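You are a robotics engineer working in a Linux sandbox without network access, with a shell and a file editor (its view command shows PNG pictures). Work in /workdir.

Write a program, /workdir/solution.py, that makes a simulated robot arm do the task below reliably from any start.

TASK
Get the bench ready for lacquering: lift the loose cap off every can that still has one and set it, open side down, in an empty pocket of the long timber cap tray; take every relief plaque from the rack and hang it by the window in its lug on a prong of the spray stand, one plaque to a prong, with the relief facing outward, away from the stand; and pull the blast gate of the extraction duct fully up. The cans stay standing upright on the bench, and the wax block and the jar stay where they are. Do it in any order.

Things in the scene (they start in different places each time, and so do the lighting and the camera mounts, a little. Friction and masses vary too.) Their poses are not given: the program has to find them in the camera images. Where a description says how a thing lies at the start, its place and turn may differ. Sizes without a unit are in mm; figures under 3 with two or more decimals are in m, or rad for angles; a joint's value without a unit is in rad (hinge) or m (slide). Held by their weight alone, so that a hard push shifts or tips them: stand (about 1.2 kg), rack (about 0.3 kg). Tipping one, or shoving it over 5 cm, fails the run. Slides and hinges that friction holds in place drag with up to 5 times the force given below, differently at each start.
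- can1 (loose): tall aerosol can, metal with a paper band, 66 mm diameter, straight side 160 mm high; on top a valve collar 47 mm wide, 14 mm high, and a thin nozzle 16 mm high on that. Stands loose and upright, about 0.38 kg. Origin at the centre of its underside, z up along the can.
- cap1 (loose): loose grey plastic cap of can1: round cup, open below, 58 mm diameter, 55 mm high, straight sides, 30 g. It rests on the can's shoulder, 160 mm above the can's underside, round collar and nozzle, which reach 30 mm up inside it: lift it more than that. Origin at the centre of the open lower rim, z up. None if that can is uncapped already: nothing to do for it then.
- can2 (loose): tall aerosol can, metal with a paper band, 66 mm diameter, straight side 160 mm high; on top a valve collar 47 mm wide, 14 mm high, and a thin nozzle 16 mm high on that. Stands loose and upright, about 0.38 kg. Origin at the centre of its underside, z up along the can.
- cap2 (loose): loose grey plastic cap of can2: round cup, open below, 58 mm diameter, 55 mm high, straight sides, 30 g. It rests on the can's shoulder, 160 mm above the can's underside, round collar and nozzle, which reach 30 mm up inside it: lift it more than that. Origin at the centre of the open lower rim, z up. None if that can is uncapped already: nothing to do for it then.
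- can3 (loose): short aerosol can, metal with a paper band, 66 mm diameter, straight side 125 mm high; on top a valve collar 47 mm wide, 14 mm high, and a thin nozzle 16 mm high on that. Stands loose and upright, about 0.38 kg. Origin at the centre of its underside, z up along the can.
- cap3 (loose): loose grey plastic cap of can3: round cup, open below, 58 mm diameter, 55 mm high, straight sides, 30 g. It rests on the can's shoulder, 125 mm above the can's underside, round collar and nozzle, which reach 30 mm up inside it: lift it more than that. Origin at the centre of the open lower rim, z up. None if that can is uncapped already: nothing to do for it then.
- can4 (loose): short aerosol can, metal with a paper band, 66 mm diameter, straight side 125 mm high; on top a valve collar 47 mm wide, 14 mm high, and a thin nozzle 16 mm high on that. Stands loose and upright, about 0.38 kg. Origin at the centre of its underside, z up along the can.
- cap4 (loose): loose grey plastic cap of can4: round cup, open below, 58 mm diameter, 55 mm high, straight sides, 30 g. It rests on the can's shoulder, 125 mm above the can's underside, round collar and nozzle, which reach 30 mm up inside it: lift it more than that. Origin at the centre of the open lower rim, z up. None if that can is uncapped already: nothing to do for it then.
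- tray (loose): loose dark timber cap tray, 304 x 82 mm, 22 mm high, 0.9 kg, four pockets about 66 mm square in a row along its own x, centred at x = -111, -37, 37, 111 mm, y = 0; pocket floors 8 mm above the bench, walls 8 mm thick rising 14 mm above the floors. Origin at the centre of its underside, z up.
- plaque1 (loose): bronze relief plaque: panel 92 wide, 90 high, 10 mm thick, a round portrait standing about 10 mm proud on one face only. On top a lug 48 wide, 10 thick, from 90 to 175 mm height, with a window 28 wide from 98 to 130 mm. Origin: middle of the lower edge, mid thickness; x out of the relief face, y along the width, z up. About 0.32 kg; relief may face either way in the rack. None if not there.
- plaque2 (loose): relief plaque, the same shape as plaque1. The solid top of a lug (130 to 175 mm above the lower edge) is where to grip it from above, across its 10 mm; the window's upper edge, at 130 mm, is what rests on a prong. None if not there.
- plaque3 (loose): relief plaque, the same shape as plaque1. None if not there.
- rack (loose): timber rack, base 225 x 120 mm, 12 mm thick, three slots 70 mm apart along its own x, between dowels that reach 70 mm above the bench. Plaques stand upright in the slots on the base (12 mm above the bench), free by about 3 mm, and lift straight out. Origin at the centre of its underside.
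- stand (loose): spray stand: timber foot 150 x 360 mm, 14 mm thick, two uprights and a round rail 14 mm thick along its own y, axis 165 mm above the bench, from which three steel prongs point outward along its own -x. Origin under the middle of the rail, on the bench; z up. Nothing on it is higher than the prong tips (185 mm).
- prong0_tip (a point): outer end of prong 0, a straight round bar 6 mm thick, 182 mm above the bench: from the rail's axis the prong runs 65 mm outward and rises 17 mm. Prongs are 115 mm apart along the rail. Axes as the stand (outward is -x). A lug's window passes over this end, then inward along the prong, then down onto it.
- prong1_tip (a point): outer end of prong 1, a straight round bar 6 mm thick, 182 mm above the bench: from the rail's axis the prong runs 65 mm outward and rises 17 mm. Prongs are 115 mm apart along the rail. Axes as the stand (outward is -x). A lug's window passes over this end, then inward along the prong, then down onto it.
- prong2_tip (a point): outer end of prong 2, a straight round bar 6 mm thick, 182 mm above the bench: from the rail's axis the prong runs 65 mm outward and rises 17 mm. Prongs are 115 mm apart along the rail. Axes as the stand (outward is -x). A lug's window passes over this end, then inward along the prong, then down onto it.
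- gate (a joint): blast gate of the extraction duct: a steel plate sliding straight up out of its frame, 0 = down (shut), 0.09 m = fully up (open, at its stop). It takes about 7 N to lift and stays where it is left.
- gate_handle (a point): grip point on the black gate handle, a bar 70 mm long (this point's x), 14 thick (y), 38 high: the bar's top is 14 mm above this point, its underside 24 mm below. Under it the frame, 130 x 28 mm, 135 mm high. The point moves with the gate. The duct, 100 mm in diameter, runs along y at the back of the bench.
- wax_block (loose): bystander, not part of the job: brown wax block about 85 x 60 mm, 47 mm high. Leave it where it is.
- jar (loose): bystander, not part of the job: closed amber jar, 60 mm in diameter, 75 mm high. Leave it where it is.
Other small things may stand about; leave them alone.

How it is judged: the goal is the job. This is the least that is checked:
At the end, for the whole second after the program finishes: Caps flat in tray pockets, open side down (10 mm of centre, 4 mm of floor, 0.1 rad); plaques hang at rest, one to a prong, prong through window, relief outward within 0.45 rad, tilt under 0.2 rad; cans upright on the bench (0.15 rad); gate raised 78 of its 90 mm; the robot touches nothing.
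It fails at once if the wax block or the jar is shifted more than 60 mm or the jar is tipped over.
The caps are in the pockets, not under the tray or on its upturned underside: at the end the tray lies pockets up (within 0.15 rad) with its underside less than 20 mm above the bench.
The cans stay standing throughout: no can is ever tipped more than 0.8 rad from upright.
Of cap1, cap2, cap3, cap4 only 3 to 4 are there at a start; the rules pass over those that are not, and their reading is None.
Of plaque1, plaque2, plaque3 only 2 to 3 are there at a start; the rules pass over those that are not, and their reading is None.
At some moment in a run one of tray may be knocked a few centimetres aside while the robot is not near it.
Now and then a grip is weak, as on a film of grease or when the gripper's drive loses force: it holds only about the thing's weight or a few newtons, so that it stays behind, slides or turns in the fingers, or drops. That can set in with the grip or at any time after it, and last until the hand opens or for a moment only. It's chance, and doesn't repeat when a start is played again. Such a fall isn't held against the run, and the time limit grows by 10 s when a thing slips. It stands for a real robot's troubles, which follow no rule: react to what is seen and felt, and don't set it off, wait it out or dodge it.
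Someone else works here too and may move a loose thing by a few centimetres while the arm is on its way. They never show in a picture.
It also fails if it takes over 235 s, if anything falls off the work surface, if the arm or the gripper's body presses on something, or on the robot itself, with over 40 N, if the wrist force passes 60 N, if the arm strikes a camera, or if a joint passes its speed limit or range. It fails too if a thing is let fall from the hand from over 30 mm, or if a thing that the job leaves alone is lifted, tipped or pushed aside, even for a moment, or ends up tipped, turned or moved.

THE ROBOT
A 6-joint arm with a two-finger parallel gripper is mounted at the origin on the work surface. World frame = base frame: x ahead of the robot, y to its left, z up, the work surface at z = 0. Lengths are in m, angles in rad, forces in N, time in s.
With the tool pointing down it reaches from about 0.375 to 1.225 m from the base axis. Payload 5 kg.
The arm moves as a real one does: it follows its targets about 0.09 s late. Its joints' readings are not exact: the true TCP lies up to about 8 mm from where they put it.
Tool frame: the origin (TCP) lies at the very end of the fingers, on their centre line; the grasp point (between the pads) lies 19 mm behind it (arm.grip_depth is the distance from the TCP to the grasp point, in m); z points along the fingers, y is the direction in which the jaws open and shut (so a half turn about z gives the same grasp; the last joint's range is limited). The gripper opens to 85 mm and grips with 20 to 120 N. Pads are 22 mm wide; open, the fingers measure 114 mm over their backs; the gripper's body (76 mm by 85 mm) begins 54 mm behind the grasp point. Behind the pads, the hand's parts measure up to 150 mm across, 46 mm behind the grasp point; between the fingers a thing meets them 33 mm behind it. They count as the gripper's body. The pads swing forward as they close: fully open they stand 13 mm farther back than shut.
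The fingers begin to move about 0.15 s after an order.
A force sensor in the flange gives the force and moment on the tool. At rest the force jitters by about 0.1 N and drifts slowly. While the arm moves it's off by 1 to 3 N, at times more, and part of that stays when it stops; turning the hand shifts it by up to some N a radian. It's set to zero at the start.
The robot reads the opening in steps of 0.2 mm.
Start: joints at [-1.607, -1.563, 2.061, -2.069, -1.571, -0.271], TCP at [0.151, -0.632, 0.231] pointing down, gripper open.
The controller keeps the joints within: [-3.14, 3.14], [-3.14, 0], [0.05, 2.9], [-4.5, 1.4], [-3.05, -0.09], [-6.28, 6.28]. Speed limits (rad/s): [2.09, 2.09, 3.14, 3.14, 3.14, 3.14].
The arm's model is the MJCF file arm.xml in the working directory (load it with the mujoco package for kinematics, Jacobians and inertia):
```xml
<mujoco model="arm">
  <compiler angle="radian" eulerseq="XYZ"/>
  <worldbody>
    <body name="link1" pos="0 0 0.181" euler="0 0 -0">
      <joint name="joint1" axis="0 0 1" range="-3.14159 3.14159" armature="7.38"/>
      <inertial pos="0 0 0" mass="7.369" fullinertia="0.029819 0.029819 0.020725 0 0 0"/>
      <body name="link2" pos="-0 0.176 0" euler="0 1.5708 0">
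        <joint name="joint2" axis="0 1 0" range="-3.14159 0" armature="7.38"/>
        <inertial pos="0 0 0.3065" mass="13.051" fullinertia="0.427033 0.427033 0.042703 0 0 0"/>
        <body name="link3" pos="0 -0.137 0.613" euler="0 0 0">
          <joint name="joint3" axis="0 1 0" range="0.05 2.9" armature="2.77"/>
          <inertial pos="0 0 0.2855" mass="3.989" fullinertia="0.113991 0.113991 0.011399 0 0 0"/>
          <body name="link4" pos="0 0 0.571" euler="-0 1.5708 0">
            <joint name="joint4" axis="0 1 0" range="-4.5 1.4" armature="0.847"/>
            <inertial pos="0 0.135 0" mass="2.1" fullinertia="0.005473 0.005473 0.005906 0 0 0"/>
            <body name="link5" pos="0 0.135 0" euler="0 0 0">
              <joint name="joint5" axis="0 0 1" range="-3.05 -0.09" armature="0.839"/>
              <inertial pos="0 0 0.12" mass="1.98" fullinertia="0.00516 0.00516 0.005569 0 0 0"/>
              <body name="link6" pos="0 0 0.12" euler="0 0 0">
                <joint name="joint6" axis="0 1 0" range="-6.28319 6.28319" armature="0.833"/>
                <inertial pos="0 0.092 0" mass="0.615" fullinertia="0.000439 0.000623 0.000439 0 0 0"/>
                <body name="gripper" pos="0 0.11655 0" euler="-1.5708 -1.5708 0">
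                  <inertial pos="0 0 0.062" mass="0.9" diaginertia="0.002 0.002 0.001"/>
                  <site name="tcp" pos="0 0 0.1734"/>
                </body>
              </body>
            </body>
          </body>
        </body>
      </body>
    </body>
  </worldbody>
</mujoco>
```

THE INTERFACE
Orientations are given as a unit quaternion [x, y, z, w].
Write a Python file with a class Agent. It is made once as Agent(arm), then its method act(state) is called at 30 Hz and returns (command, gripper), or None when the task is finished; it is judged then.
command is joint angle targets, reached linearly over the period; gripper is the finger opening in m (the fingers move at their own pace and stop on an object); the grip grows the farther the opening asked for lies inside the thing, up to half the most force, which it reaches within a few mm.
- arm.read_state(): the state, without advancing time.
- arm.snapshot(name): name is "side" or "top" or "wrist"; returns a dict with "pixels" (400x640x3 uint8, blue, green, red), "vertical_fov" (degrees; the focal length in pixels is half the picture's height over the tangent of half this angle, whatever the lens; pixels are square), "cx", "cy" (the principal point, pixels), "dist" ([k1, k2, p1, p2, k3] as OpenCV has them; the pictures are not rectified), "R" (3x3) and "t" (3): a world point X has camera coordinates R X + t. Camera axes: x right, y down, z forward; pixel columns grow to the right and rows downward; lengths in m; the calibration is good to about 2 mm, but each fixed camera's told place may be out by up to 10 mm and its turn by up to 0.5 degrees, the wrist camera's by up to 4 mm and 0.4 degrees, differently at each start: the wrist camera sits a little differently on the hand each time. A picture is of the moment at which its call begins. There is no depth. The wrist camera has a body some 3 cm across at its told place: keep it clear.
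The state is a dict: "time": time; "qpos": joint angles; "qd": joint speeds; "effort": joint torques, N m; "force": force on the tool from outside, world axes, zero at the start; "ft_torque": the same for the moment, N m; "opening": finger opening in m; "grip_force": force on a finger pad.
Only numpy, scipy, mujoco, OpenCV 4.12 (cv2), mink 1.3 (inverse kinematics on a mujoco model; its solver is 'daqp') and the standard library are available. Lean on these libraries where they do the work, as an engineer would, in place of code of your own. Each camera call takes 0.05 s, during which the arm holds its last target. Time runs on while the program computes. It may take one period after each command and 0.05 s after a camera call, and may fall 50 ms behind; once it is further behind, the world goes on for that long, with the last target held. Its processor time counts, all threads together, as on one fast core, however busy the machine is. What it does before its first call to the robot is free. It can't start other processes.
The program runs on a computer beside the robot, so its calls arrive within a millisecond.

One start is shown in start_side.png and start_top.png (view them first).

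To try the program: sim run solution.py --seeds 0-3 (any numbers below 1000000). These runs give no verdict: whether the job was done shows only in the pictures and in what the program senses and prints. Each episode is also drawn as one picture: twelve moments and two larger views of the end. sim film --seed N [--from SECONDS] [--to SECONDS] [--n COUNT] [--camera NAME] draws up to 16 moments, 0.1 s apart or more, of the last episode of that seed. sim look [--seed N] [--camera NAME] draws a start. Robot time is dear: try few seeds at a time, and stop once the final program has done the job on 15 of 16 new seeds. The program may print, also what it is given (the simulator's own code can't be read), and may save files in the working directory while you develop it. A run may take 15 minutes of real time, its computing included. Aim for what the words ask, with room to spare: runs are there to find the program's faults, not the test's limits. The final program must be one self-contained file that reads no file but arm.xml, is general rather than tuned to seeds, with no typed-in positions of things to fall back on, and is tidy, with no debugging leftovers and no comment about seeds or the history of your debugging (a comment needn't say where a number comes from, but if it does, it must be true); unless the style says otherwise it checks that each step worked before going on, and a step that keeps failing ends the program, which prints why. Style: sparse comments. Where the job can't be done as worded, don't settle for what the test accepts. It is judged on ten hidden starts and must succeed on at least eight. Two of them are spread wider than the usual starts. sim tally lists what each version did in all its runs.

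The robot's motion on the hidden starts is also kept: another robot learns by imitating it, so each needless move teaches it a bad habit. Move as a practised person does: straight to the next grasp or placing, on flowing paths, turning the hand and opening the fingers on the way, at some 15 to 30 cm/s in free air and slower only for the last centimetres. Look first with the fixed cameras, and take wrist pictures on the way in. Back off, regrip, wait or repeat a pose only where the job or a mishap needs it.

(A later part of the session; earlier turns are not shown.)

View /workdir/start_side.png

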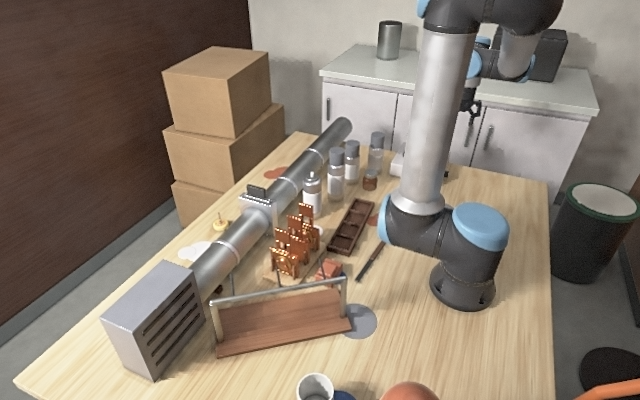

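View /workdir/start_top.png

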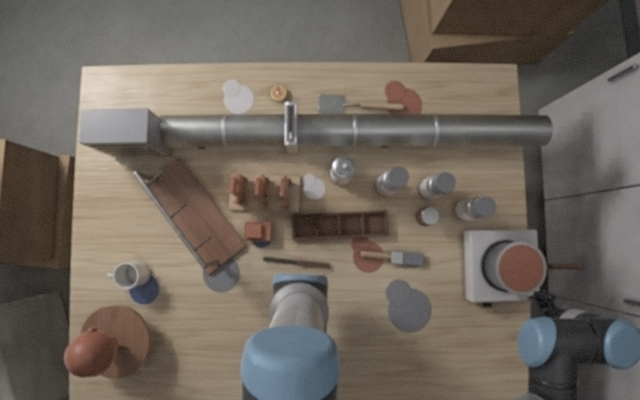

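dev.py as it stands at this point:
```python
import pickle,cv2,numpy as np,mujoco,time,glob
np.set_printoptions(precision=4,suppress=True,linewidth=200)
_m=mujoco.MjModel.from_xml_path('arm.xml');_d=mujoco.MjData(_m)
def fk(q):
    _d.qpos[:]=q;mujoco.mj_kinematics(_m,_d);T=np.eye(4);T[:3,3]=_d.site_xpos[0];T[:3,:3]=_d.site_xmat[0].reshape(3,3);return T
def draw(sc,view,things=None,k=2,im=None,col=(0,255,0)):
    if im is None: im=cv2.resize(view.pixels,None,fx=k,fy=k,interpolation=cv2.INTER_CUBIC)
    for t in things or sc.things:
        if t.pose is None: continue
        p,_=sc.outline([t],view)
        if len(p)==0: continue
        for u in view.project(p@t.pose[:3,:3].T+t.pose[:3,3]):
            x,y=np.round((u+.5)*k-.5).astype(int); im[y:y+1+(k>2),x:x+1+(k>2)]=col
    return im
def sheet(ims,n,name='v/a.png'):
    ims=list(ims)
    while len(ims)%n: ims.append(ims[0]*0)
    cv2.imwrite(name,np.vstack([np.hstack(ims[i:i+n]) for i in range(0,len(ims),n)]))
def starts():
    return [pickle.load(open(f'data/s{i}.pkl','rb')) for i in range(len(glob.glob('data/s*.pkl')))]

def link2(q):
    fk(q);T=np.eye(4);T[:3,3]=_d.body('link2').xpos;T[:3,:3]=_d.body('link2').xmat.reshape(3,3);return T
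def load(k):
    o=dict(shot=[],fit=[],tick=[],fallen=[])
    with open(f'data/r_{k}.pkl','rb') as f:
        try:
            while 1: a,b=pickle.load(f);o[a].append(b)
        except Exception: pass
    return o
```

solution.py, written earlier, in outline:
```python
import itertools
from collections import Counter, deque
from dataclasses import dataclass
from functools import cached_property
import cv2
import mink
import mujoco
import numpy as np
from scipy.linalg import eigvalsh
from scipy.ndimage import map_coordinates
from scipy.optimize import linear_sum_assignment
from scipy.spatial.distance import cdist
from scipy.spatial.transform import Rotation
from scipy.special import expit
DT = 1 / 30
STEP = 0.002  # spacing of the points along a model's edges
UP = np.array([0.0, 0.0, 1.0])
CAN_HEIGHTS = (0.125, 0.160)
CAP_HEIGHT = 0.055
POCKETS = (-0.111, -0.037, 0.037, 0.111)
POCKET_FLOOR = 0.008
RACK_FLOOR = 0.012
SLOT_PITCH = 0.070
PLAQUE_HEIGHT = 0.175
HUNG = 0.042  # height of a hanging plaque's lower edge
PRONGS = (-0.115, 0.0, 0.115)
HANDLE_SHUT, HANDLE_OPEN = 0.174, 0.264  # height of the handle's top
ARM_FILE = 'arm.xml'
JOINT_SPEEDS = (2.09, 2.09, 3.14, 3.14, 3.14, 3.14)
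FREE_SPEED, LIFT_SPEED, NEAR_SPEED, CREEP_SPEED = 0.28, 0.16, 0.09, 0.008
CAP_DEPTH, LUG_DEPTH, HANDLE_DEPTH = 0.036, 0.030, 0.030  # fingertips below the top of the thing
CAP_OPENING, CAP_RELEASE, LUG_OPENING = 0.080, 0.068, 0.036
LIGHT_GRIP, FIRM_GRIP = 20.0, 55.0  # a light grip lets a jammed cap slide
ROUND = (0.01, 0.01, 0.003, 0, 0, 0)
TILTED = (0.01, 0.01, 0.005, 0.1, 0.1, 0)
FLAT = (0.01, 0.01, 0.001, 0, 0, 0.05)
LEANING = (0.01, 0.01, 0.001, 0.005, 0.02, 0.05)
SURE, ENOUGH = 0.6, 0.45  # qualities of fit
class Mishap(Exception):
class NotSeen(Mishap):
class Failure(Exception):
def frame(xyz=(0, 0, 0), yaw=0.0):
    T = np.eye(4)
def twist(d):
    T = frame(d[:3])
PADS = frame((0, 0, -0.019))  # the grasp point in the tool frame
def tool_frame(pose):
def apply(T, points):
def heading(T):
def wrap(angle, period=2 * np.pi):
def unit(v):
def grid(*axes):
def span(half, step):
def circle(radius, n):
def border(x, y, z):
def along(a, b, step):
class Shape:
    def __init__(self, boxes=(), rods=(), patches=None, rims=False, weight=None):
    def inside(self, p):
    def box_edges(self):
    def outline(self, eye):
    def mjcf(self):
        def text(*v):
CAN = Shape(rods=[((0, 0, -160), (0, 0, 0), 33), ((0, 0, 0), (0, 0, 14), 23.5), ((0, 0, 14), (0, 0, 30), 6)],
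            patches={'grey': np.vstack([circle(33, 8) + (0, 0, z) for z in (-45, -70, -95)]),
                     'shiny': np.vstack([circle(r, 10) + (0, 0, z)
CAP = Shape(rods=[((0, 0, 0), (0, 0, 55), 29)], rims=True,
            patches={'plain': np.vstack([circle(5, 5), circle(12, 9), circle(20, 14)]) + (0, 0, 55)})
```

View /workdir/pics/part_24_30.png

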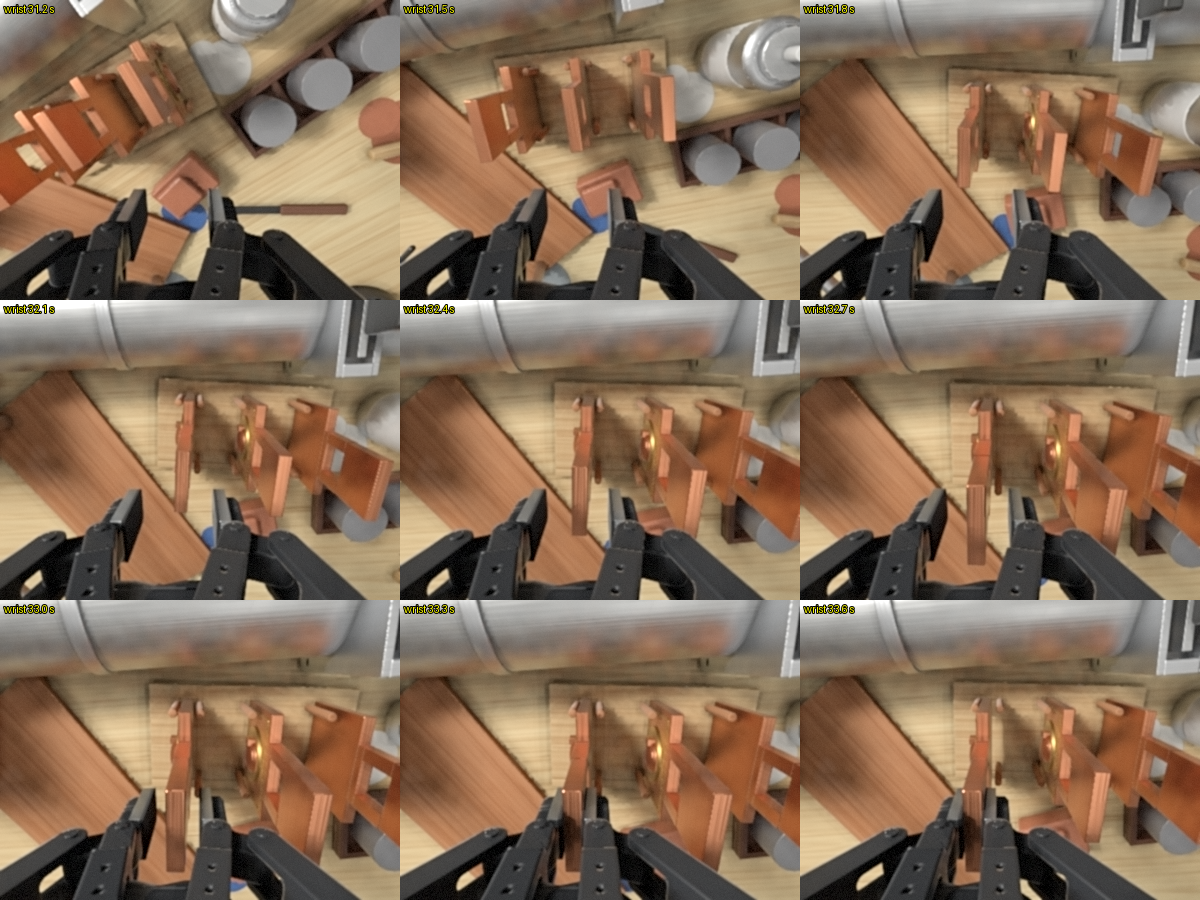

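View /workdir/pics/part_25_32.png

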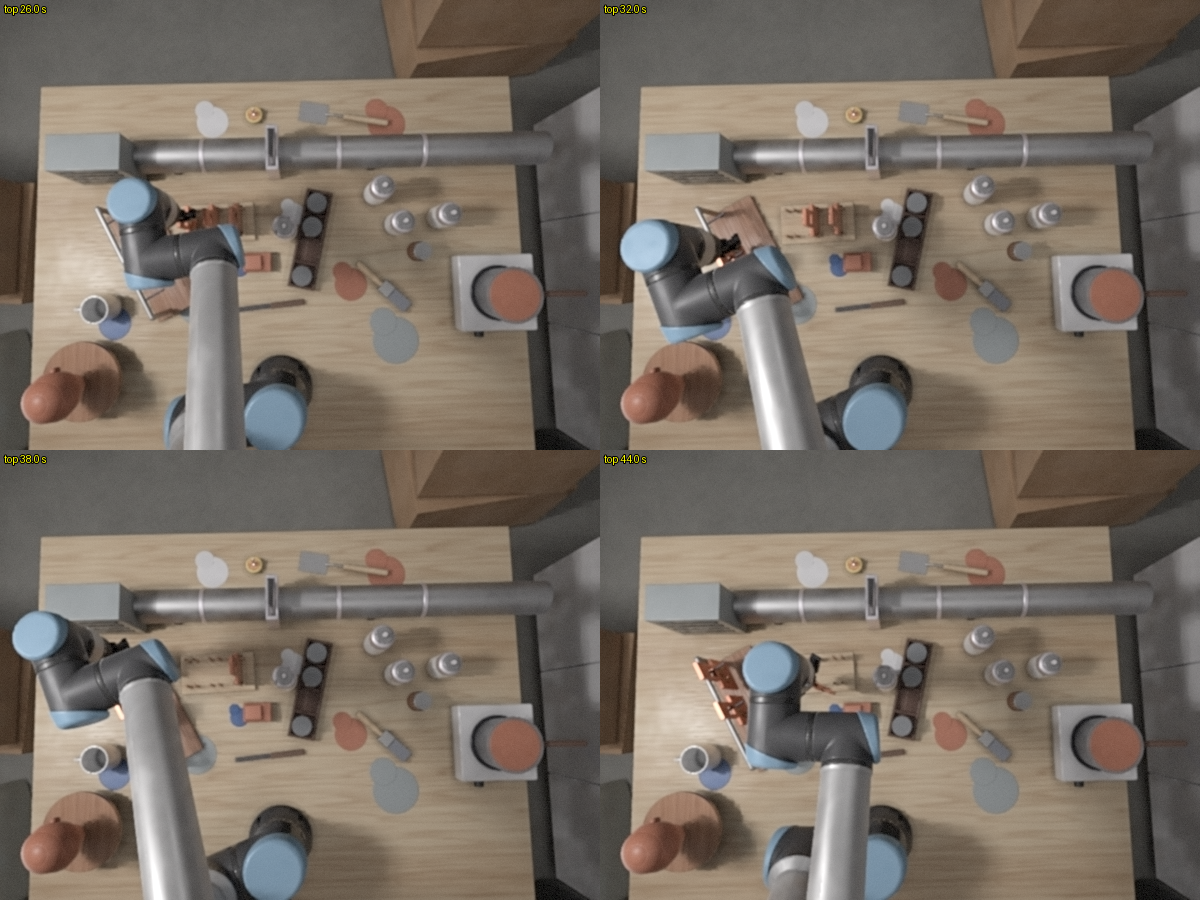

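```bash
cd /workdir && sim run trial.py --seeds 30; ls data | grep -c r_; ls data | grep r_ | tr '\n' ' '; cat show.py | head -40
```

```text
seed 30: ran (60.33 s, 1.25 s of it while the program computed)
  peaks (forces smoothed over 0.04 s; joint_speed as a share of its limit): {'wrist_N': 23.15, 'joint_speed': 0.55}
  printed:
    log c718
     59.03 Done
seed 30 drawn, picture: /workdir/pics/film_102_30.png
1 run
56
r_013a.pkl r_0313.pkl r_0811.pkl r_114e.pkl r_1659.pkl r_2480.pkl r_2cd0.pkl r_4edd.pkl r_5d53.pkl r_69bf.pkl r_6b27.pkl r_6bc0.pkl r_766f.pkl r_7c3f.pkl r_8171.pkl r_858a.pkl r_a0.pkl r_a584.pkl r_a75a.pkl r_b11b.pkl r_b5d53.pkl r_b651.pkl r_b69bf.pkl r_b858a.pkl r_be91e.pkl r_c2cd0.pkl r_c718.pkl r_c85d.pkl r_cad8.pkl r_ccad8.pkl r_cd33b.pkl r_cf730.pkl r_d2cd0.pkl r_d33b.pkl r_d8fc.pkl r_dcad8.pkl r_dd33b.pkl r_df730.pkl r_e0811.pkl r_e1659.pkl r_e2480.pkl r_e4edd.pkl r_e6b27.pkl r_e91e.pkl r_ea584.pkl r_eb11b.pkl r_ec85d.pkl r_f1659.pkl r_f2480.pkl r_f4edd.pkl r_f6b27.pkl r_f730.pkl r_f7c3f.pkl r_fa584.pkl r_fc85d.pkl r_fd8fc.pkl from dev import *
import sys
from solution import *
k=sys.argv[1];mode=sys.argv[2];t0=float(sys.argv[3]) if len(sys.argv)>3 else 0;t1=float(sys.argv[4]) if len(sys.argv)>4 else 999
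o=load(k)
if 't' in mode:
    ev=int(sys.argv[5]) if len(sys.argv)>5 else 1
    for x in [x for x in o['tick'] if t0<=x['st']['time']<=t1][::ev]:
        s=x['st'];T=fk(s['qpos']);print('%.2f'%s['time'],(T[:3,3]*1000).round(1),'%.2f'%heading(T),'tz%.1f'%(x['target'][2]*1000),'F',s['force'].round(1),'o%.1f/%.1f g%.1f'%(s['opening']*1000,x['grip']*1000,s['grip_force']),'cpu%.0f'%(x['cpu']*1000),x['nq'],'>'.join(x['where'][-3:]))
sc=Scene();ims=[]
for j,sh in enumerate(o['shot']):
    t=sh['st']['time']
    if not t0<=t<=t1 or j<3: continue
    fits=[f for f in o['fit'] if f['shot']==j];T=fk(sh['st']['qpos'])
    if 'f' in mode:
        print('%d t=%.2f'%(j,t),(T[:3,3]*1000).round(0),'%.2f'%heading(T))
        for f in fits:
            P=f['poses'][f['i']]
            if f['held']:
                H=np.linalg.inv(f['tool']@np.diag([1,-1,-1,1.]))@P;print('     held',f['nm'],(H[:3,3]*1000).round(1),'tilt',H[:2,2].round(3),'q%.2f'%f['q'])
            else: print('    ',f['nm'],f['i'],(P[:3,3]*1000).round(1),'%.3f'%heading(P),'q%.2f'%f['q'],'d',((P-f['p0'])[:3,3]*1000).round(1),P[:2,2].round(2) if abs(P[:2,2]).max()>.005 else '')
    if 'i' in mode:
        v=View(sh['shot'],(.15,.25));im=v.pixels.copy()
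        for f in {f['i']:f for f in fits}.values():
            v.extrinsic=f['ext']
            for th,p in zip(sc.things,f['poses']): th.pose=p
            draw(sc,v,[sc.things[i] for i in f['g']],k=1,im=im,col=(0,255,0) if f['q']>.35 else (255,0,255))
        cv2.putText(im,'%d t=%.1f'%(j,t),(5,18),0,.6,(0,255,255),2);ims.append(im)
if ims: sheet(ims[:15],3)
```

```bash
cd /workdir && cat > t30.py <<'EOF'
from dev import *
from solution import *
import pickle
D=[]
for k in '766f a75a 114e b651 6bc0 013a 0313 8171 c718 7c3f d8fc f1659 f2480 f4edd f6b27 fc85d f7c3f fd8fc e0811 eb11b ccad8 cd33b cf730 c2cd0 be91e b5d53 b69bf b858a'.split():
    try:o=load(k)
    except Exception as e: print(k,e);continue
    seen=set()
    for f in o['fit']:
        if f['nm']=='PLAQUE' and f['held'] and f['i'] not in seen and f['poses'][f['i']][2,3]<.025:
            seen.add(f['i']);D.append(dict(k=k,shot=o['shot'][f['shot']]['shot'],ext=f['ext'],bench=f['bench'],pose=f['poses'][f['i']],q=f['q']))
pickle.dump(D,open('data/relief.pkl','wb'));print(len(D))
EOF
python t30.py; cat > t31.py <<'EOF'
from solution import *
import pickle
D=pickle.load(open('data/relief.pkl','rb'));T=[]
for n,d in enumerate(D):
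    v=View(d['shot'],d['bench']);v.extrinsic=d['ext'];P=d['pose']
    eye=apply(np.linalg.inv(P),v.eye);side=np.sign(eye[0]);red,yellow,_=v.tones
    def S(im,x,y=span(.008,.004),z=.046+span(.008,.004)): return v.sample(im,v.project(apply(P,grid(side*np.array(x),y,z)))[None])
    a=np.percentile(S(red+yellow,(.010,.012)),60)/np.median(S(red+yellow,(.02,.023)))
    b=np.percentile(S(red,(.010,.012)),60)-np.median(S(red,(.02,.023)))
    d.update(a=a,b=b)
    c=v.project(apply(P,np.array([[0,0,.046]])))[0].astype(int)
    im=cv2.resize(v.pixels[c[1]-45:c[1]+45,c[0]-35:c[0]+25],None,fx=2.6,fy=2.6,interpolation=cv2.INTER_CUBIC)
    for x,col in(((.010,.012),(0,255,0)),((.02,.023),(255,0,0))):
        for u in v.project(apply(P,grid(side*np.array(x),(-.008,.008),(.038,.054)))): cv2.circle(im,tuple(((u-c+(35.5,45.5))*2.6).astype(int).tolist()),1,col,-1)
    cv2.putText(im,'%s %.0f'%(d['k'],eye[0]*side*1000),(2,12),0,.45,(0,255,255),1);cv2.putText(im,'%.2f %.2f'%(a,b),(2,228),0,.55,(255,255,255),2);T.append((a,im))
T=[t[1] for t in sorted(T,key=lambda t:t[0])]
while len(T)%12:T.append(T[0]*0)
cv2.imwrite('v/a.png',np.vstack([np.hstack(T[i:i+12]) for i in range(0,len(T),12)]))
EOF
python t31.py
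```

View /workdir/v/a.png

```text
60
```

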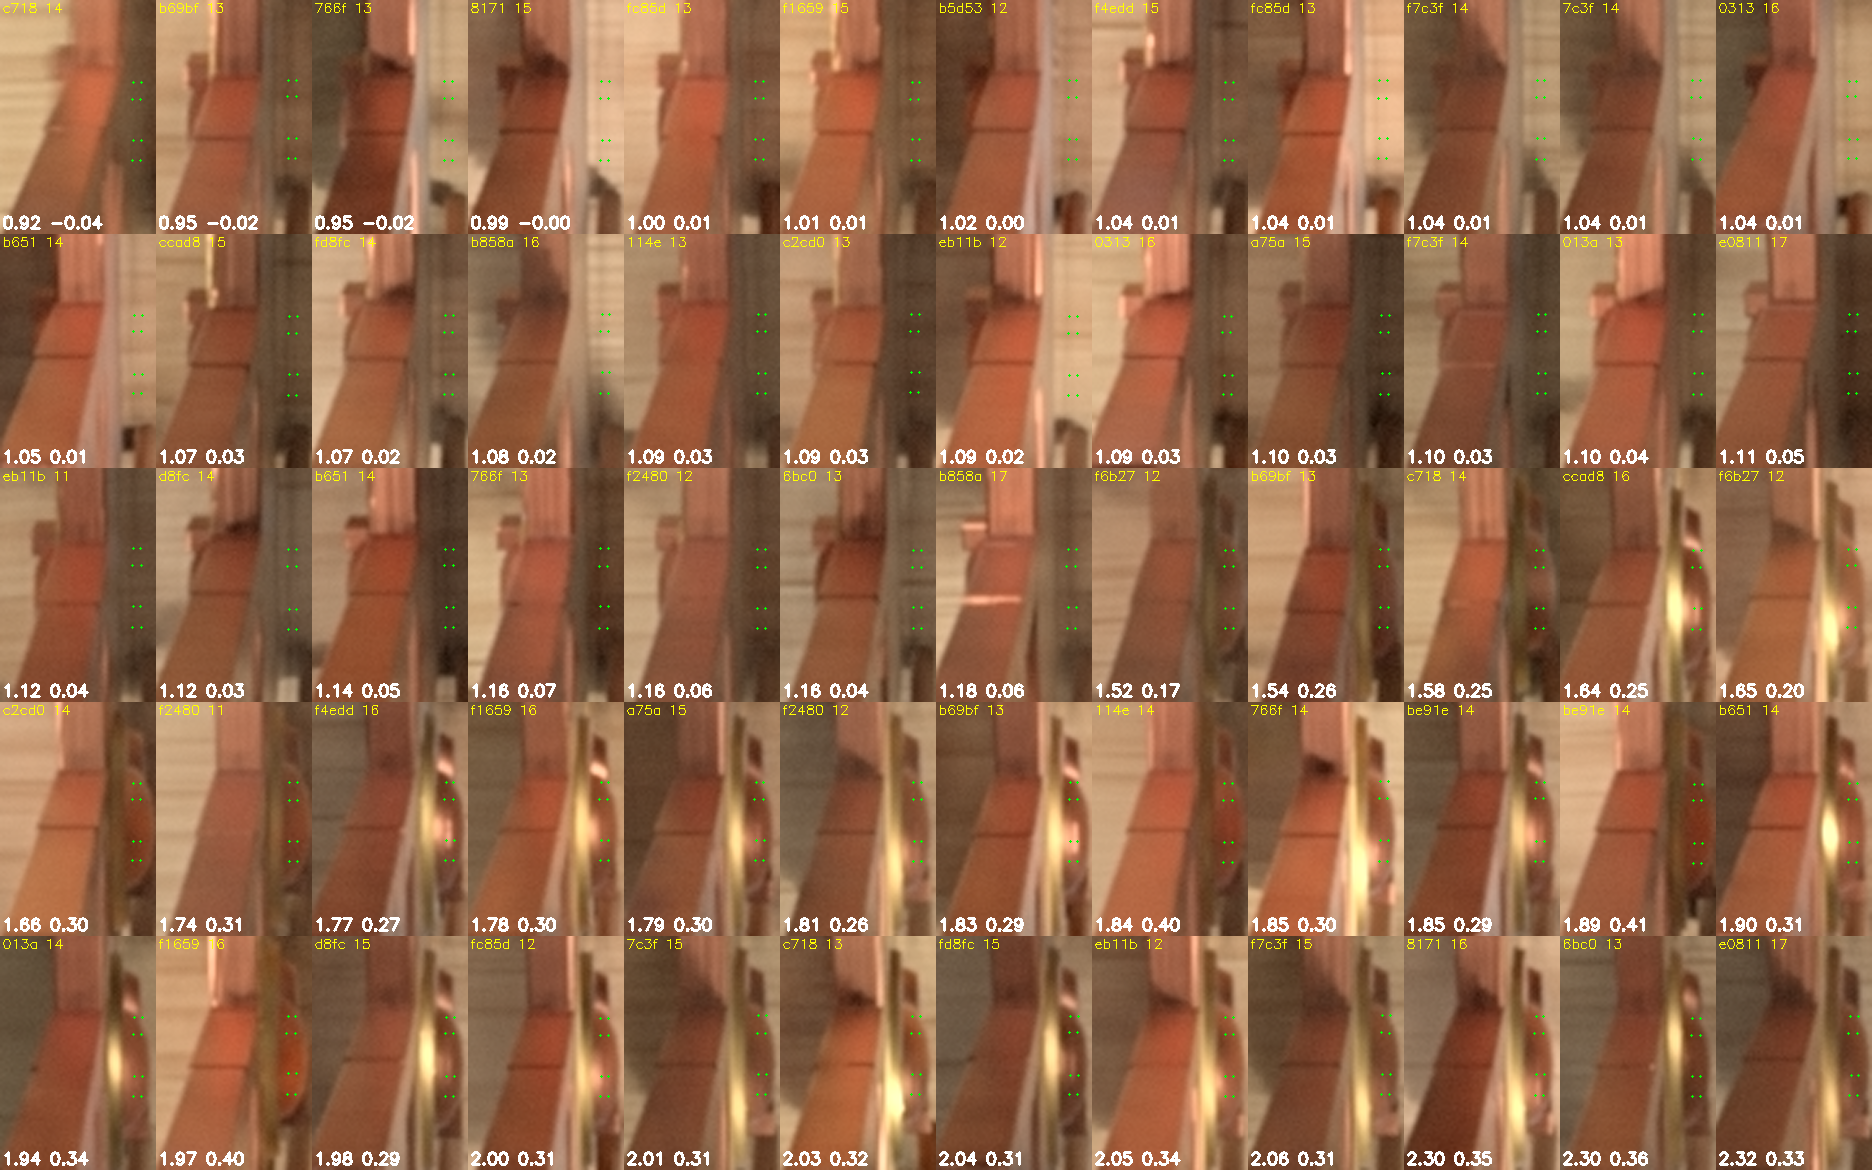

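```bash
cd /workdir && python show.py c718 f 31 35; python show.py c718 t 32.6 33.6 | cut -c1-150; python show.py c718 i 32 34.5
sed -i "s/seen=set()/seen={}/; s/and f\['i'\] not in seen and f\['poses'\]\[f\['i'\]\]\[2,3\]<.025/and f['i'] not in seen and .03<f['poses'][f['i']][2,3]<.065/; s/seen.add(f\['i'\])/seen[f['i']]=1/" t30.py; cp v/a.png v/b.png; python t30.py; python t31.py
```

View /workdir/v/b.png

View /workdir/v/a.png

```text
36 t=31.72 [567. 173. 161.] -0.13
     held PLAQUE [  -1.8   -0.9 -145.3] tilt [0.001 0.006] q0.42
37 t=32.20 [566. 174. 195.] -0.12
     held PLAQUE [  -0.3   -1.5 -145.4] tilt [0.002 0.008] q0.54
     held PLAQUE [   0.1   -1.4 -143.7] tilt [-0.005  0.006] q0.58
38 t=32.45 [565. 174. 227.] -0.16
     held PLAQUE [  -0.5   -1.6 -145.3] tilt [0.    0.009] q0.53
     held PLAQUE [   0.    -1.6 -144.4] tilt [-0.005  0.008] q0.59
     RAIL 13 [427.3 304.5   4.1] 2.133 q0.25 d [-1.2  1.1  0. ] 
     RAIL 13 [387.7 291.4   4.1] 2.061 q0.00 d [0. 0. 0.] 
39 t=33.97 [494. 205. 232.] -2.53
     held PLAQUE [  -0.6   -0.9 -145.4] tilt [-0.001  0.002] q0.50
     held PLAQUE [  -0.4   -1.  -152.8] tilt [-0.014  0.008] q0.43
     held PLAQUE [ -22.8   -1.4 -128.3] tilt [0.151 0.007] q0.50
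     held PLAQUE [  24.3   -1.3 -146.4] tilt [-0.149  0.006] q0.47
     held PLAQUE [ -50.    -0.7 -140.6] tilt [0.294 0.005] q0.42
     held PLAQUE [  50.3   -1.3 -145.5] tilt [-0.296  0.006] q0.35
     RAIL 13 [428.7 301.8   4. ] 2.126 q0.23 d [ 0.2 -1.6 -0.1] 
     RAIL 13 [445.  311.6   4.3] 2.125 q0.68 d [ 0.7 -0.3  0.2] 
40 t=34.72 [486. 238. 224.] -2.59
     held PLAQUE [  -0.4   -1.  -145.5] tilt [0.003 0.004] q0.50
     held PLAQUE [  -0.2   -1.1 -144.9] tilt [-0.003  0.003] q0.58
     RAIL 13 [445.3 311.9   4.6] 2.125 q0.93 d [0.3 0.2 0.5] 
32.60 [559.9 176.5 238.3] -0.29 tz241.8 F [ 0.3 -1.8 -1.6] o9.1/6.0 g58.2 cpu2 29 approach>look>locate
32.63 [558.1 177.2 239.6] -0.33 tz242.1 F [-0.4 -1.6 -0.8] o9.1/6.0 g58.2 cpu15 29 approach>look>locate
32.67 [556.3 178.  240.6] -0.38 tz242.3 F [-1.5 -1.4 -1.9] o9.1/6.0 g58.1 cpu5 28 approach>look>locate
32.70 [554.5 178.8 241.2] -0.44 tz242.4 F [-0.2  1.1 -1. ] o9.1/6.0 g58.1 cpu0 28 place_plaque>approach>until
32.73 [552.7 179.5 241.6] -0.49 tz242.4 F [-1.7  0.3 -1.5] o9.1/6.0 g58.1 cpu0 27 place_plaque>approach>until
32.77 [551.  180.2 241.9] -0.55 tz242.4 F [-2.   0.4 -2.4] o9.1/6.0 g58.1 cpu0 27 place_plaque>approach>until
32.80 [549.4 180.9 242. ] -0.60 tz242.3 F [-0.6  1.5 -3. ] o9.1/6.0 g58.1 cpu1 26 place_plaque>approach>until
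32.83 [547.8 181.6 242.1] -0.66 tz242.2 F [ 0.4 -0.1 -2.7] o9.1/6.0 g58.1 cpu0 26 place_plaque>approach>until
32.87 [546.2 182.2 242.1] -0.72 tz242.1 F [ 0.5 -0.5 -1.9] o9.1/6.0 g58.1 cpu0 25 place_plaque>approach>until
32.90 [544.7 182.9 242.1] -0.77 tz242.0 F [-0.8 -0.1 -3.7] o9.1/6.0 g58.1 cpu0 25 place_plaque>approach>until
32.93 [543.3 183.5 242. ] -0.83 tz241.8 F [-1.5 -1.5 -5. ] o9.1/6.0 g58.1 cpu0 25 place_plaque>approach>until
32.97 [541.8 184.1 241.9] -0.89 tz241.7 F [-1.1  0.6 -3.4] o9.1/6.0 g58.1 cpu0 24 place_plaque>approach>until
33.00 [540.4 184.7 241.8] -0.94 tz241.5 F [-0.5  0.4 -4. ] o9.1/6.0 g58.1 cpu0 24 place_plaque>approach>until
33.03 [539.1 185.3 241.7] -1.00 tz241.3 F [-1.  -0.3 -3.9] o9.1/6.0 g58.1 cpu0 23 place_plaque>approach>until
33.07 [537.7 185.9 241.5] -1.06 tz241.0 F [-0.6 -1.3 -3.5] o9.1/6.0 g58.1 cpu0 23 place_plaque>approach>until
33.10 [536.3 186.4 241.3] -1.11 tz240.8 F [ 1.5 -1.6 -2.9] o9.1/6.0 g58.1 cpu0 22 place_plaque>approach>until
33.13 [535.  187.  241.1] -1.17 tz240.6 F [-0.5 -1.4 -4.6] o9.1/6.0 g58.1 cpu0 22 place_plaque>approach>until
33.17 [533.6 187.6 240.9] -1.23 tz240.3 F [-0.2 -1.7 -4.1] o9.1/6.0 g58.1 cpu0 22 place_plaque>approach>until
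33.20 [532.3 188.1 240.7] -1.28 tz240.0 F [-0.1  0.  -3.1] o9.1/6.0 g58.1 cpu0 21 place_plaque>approach>until
33.23 [531.  188.7 240.4] -1.34 tz239.7 F [ 0.3  0.4 -3.6] o9.1/6.0 g58.1 cpu1 21 place_plaque>approach>until
33.27 [529.6 189.3 240.2] -1.40 tz239.5 F [ 1.   0.7 -4. ] o9.1/6.0 g58.1 cpu1 20 place_plaque>approach>until
33.30 [528.3 189.8 239.9] -1.45 tz239.2 F [ 0.8  0.6 -4.1] o9.1/6.0 g58.1 cpu0 20 place_plaque>approach>until
33.33 [527.  190.4 239.6] -1.51 tz238.9 F [ 1.6 -0.6 -4.4] o9.1/6.0 g58.1 cpu0 19 place_plaque>approach>until
33.37 [525.6 191.  239.4] -1.57 tz238.6 F [-0.4 -1.3 -4.8] o9.1/6.0 g58.1 cpu0 19 place_plaque>approach>until
33.40 [524.3 191.5 239.1] -1.62 tz238.3 F [-0.8  0.2 -2.7] o9.1/6.0 g58.1 cpu0 18 place_plaque>approach>until
33.43 [522.9 192.1 238.8] -1.68 tz238.0 F [ 0.1  1.4 -1.9] o9.1/6.0 g58.1 cpu0 18 place_plaque>approach>until
33.47 [521.5 192.7 238.5] -1.74 tz237.6 F [ 1.2  1.7 -2.9] o9.1/6.0 g58.1 cpu0 17 place_plaque>approach>until
33.50 [520.1 193.3 238.2] -1.79 tz237.3 F [ 0.9 -0.5 -2.9] o9.1/6.0 g58.1 cpu0 17 place_plaque>approach>until
33.53 [518.7 193.9 237.9] -1.85 tz237.0 F [-0.4 -0.1 -1.2] o9.1/6.0 g58.1 cpu1 16 place_plaque>approach>until
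33.57 [517.3 194.5 237.5] -1.91 tz236.6 F [ 0.6 -0.8 -3.1] o9.1/6.0 g58.1 cpu2 15 place_plaque>approach>until
33.60 [515.8 195.1 237.2] -1.96 tz236.3 F [ 1.5  0.9 -4.6] o9.1/6.0 g58.1 cpu1 15 place_plaque>approach>until
60
```

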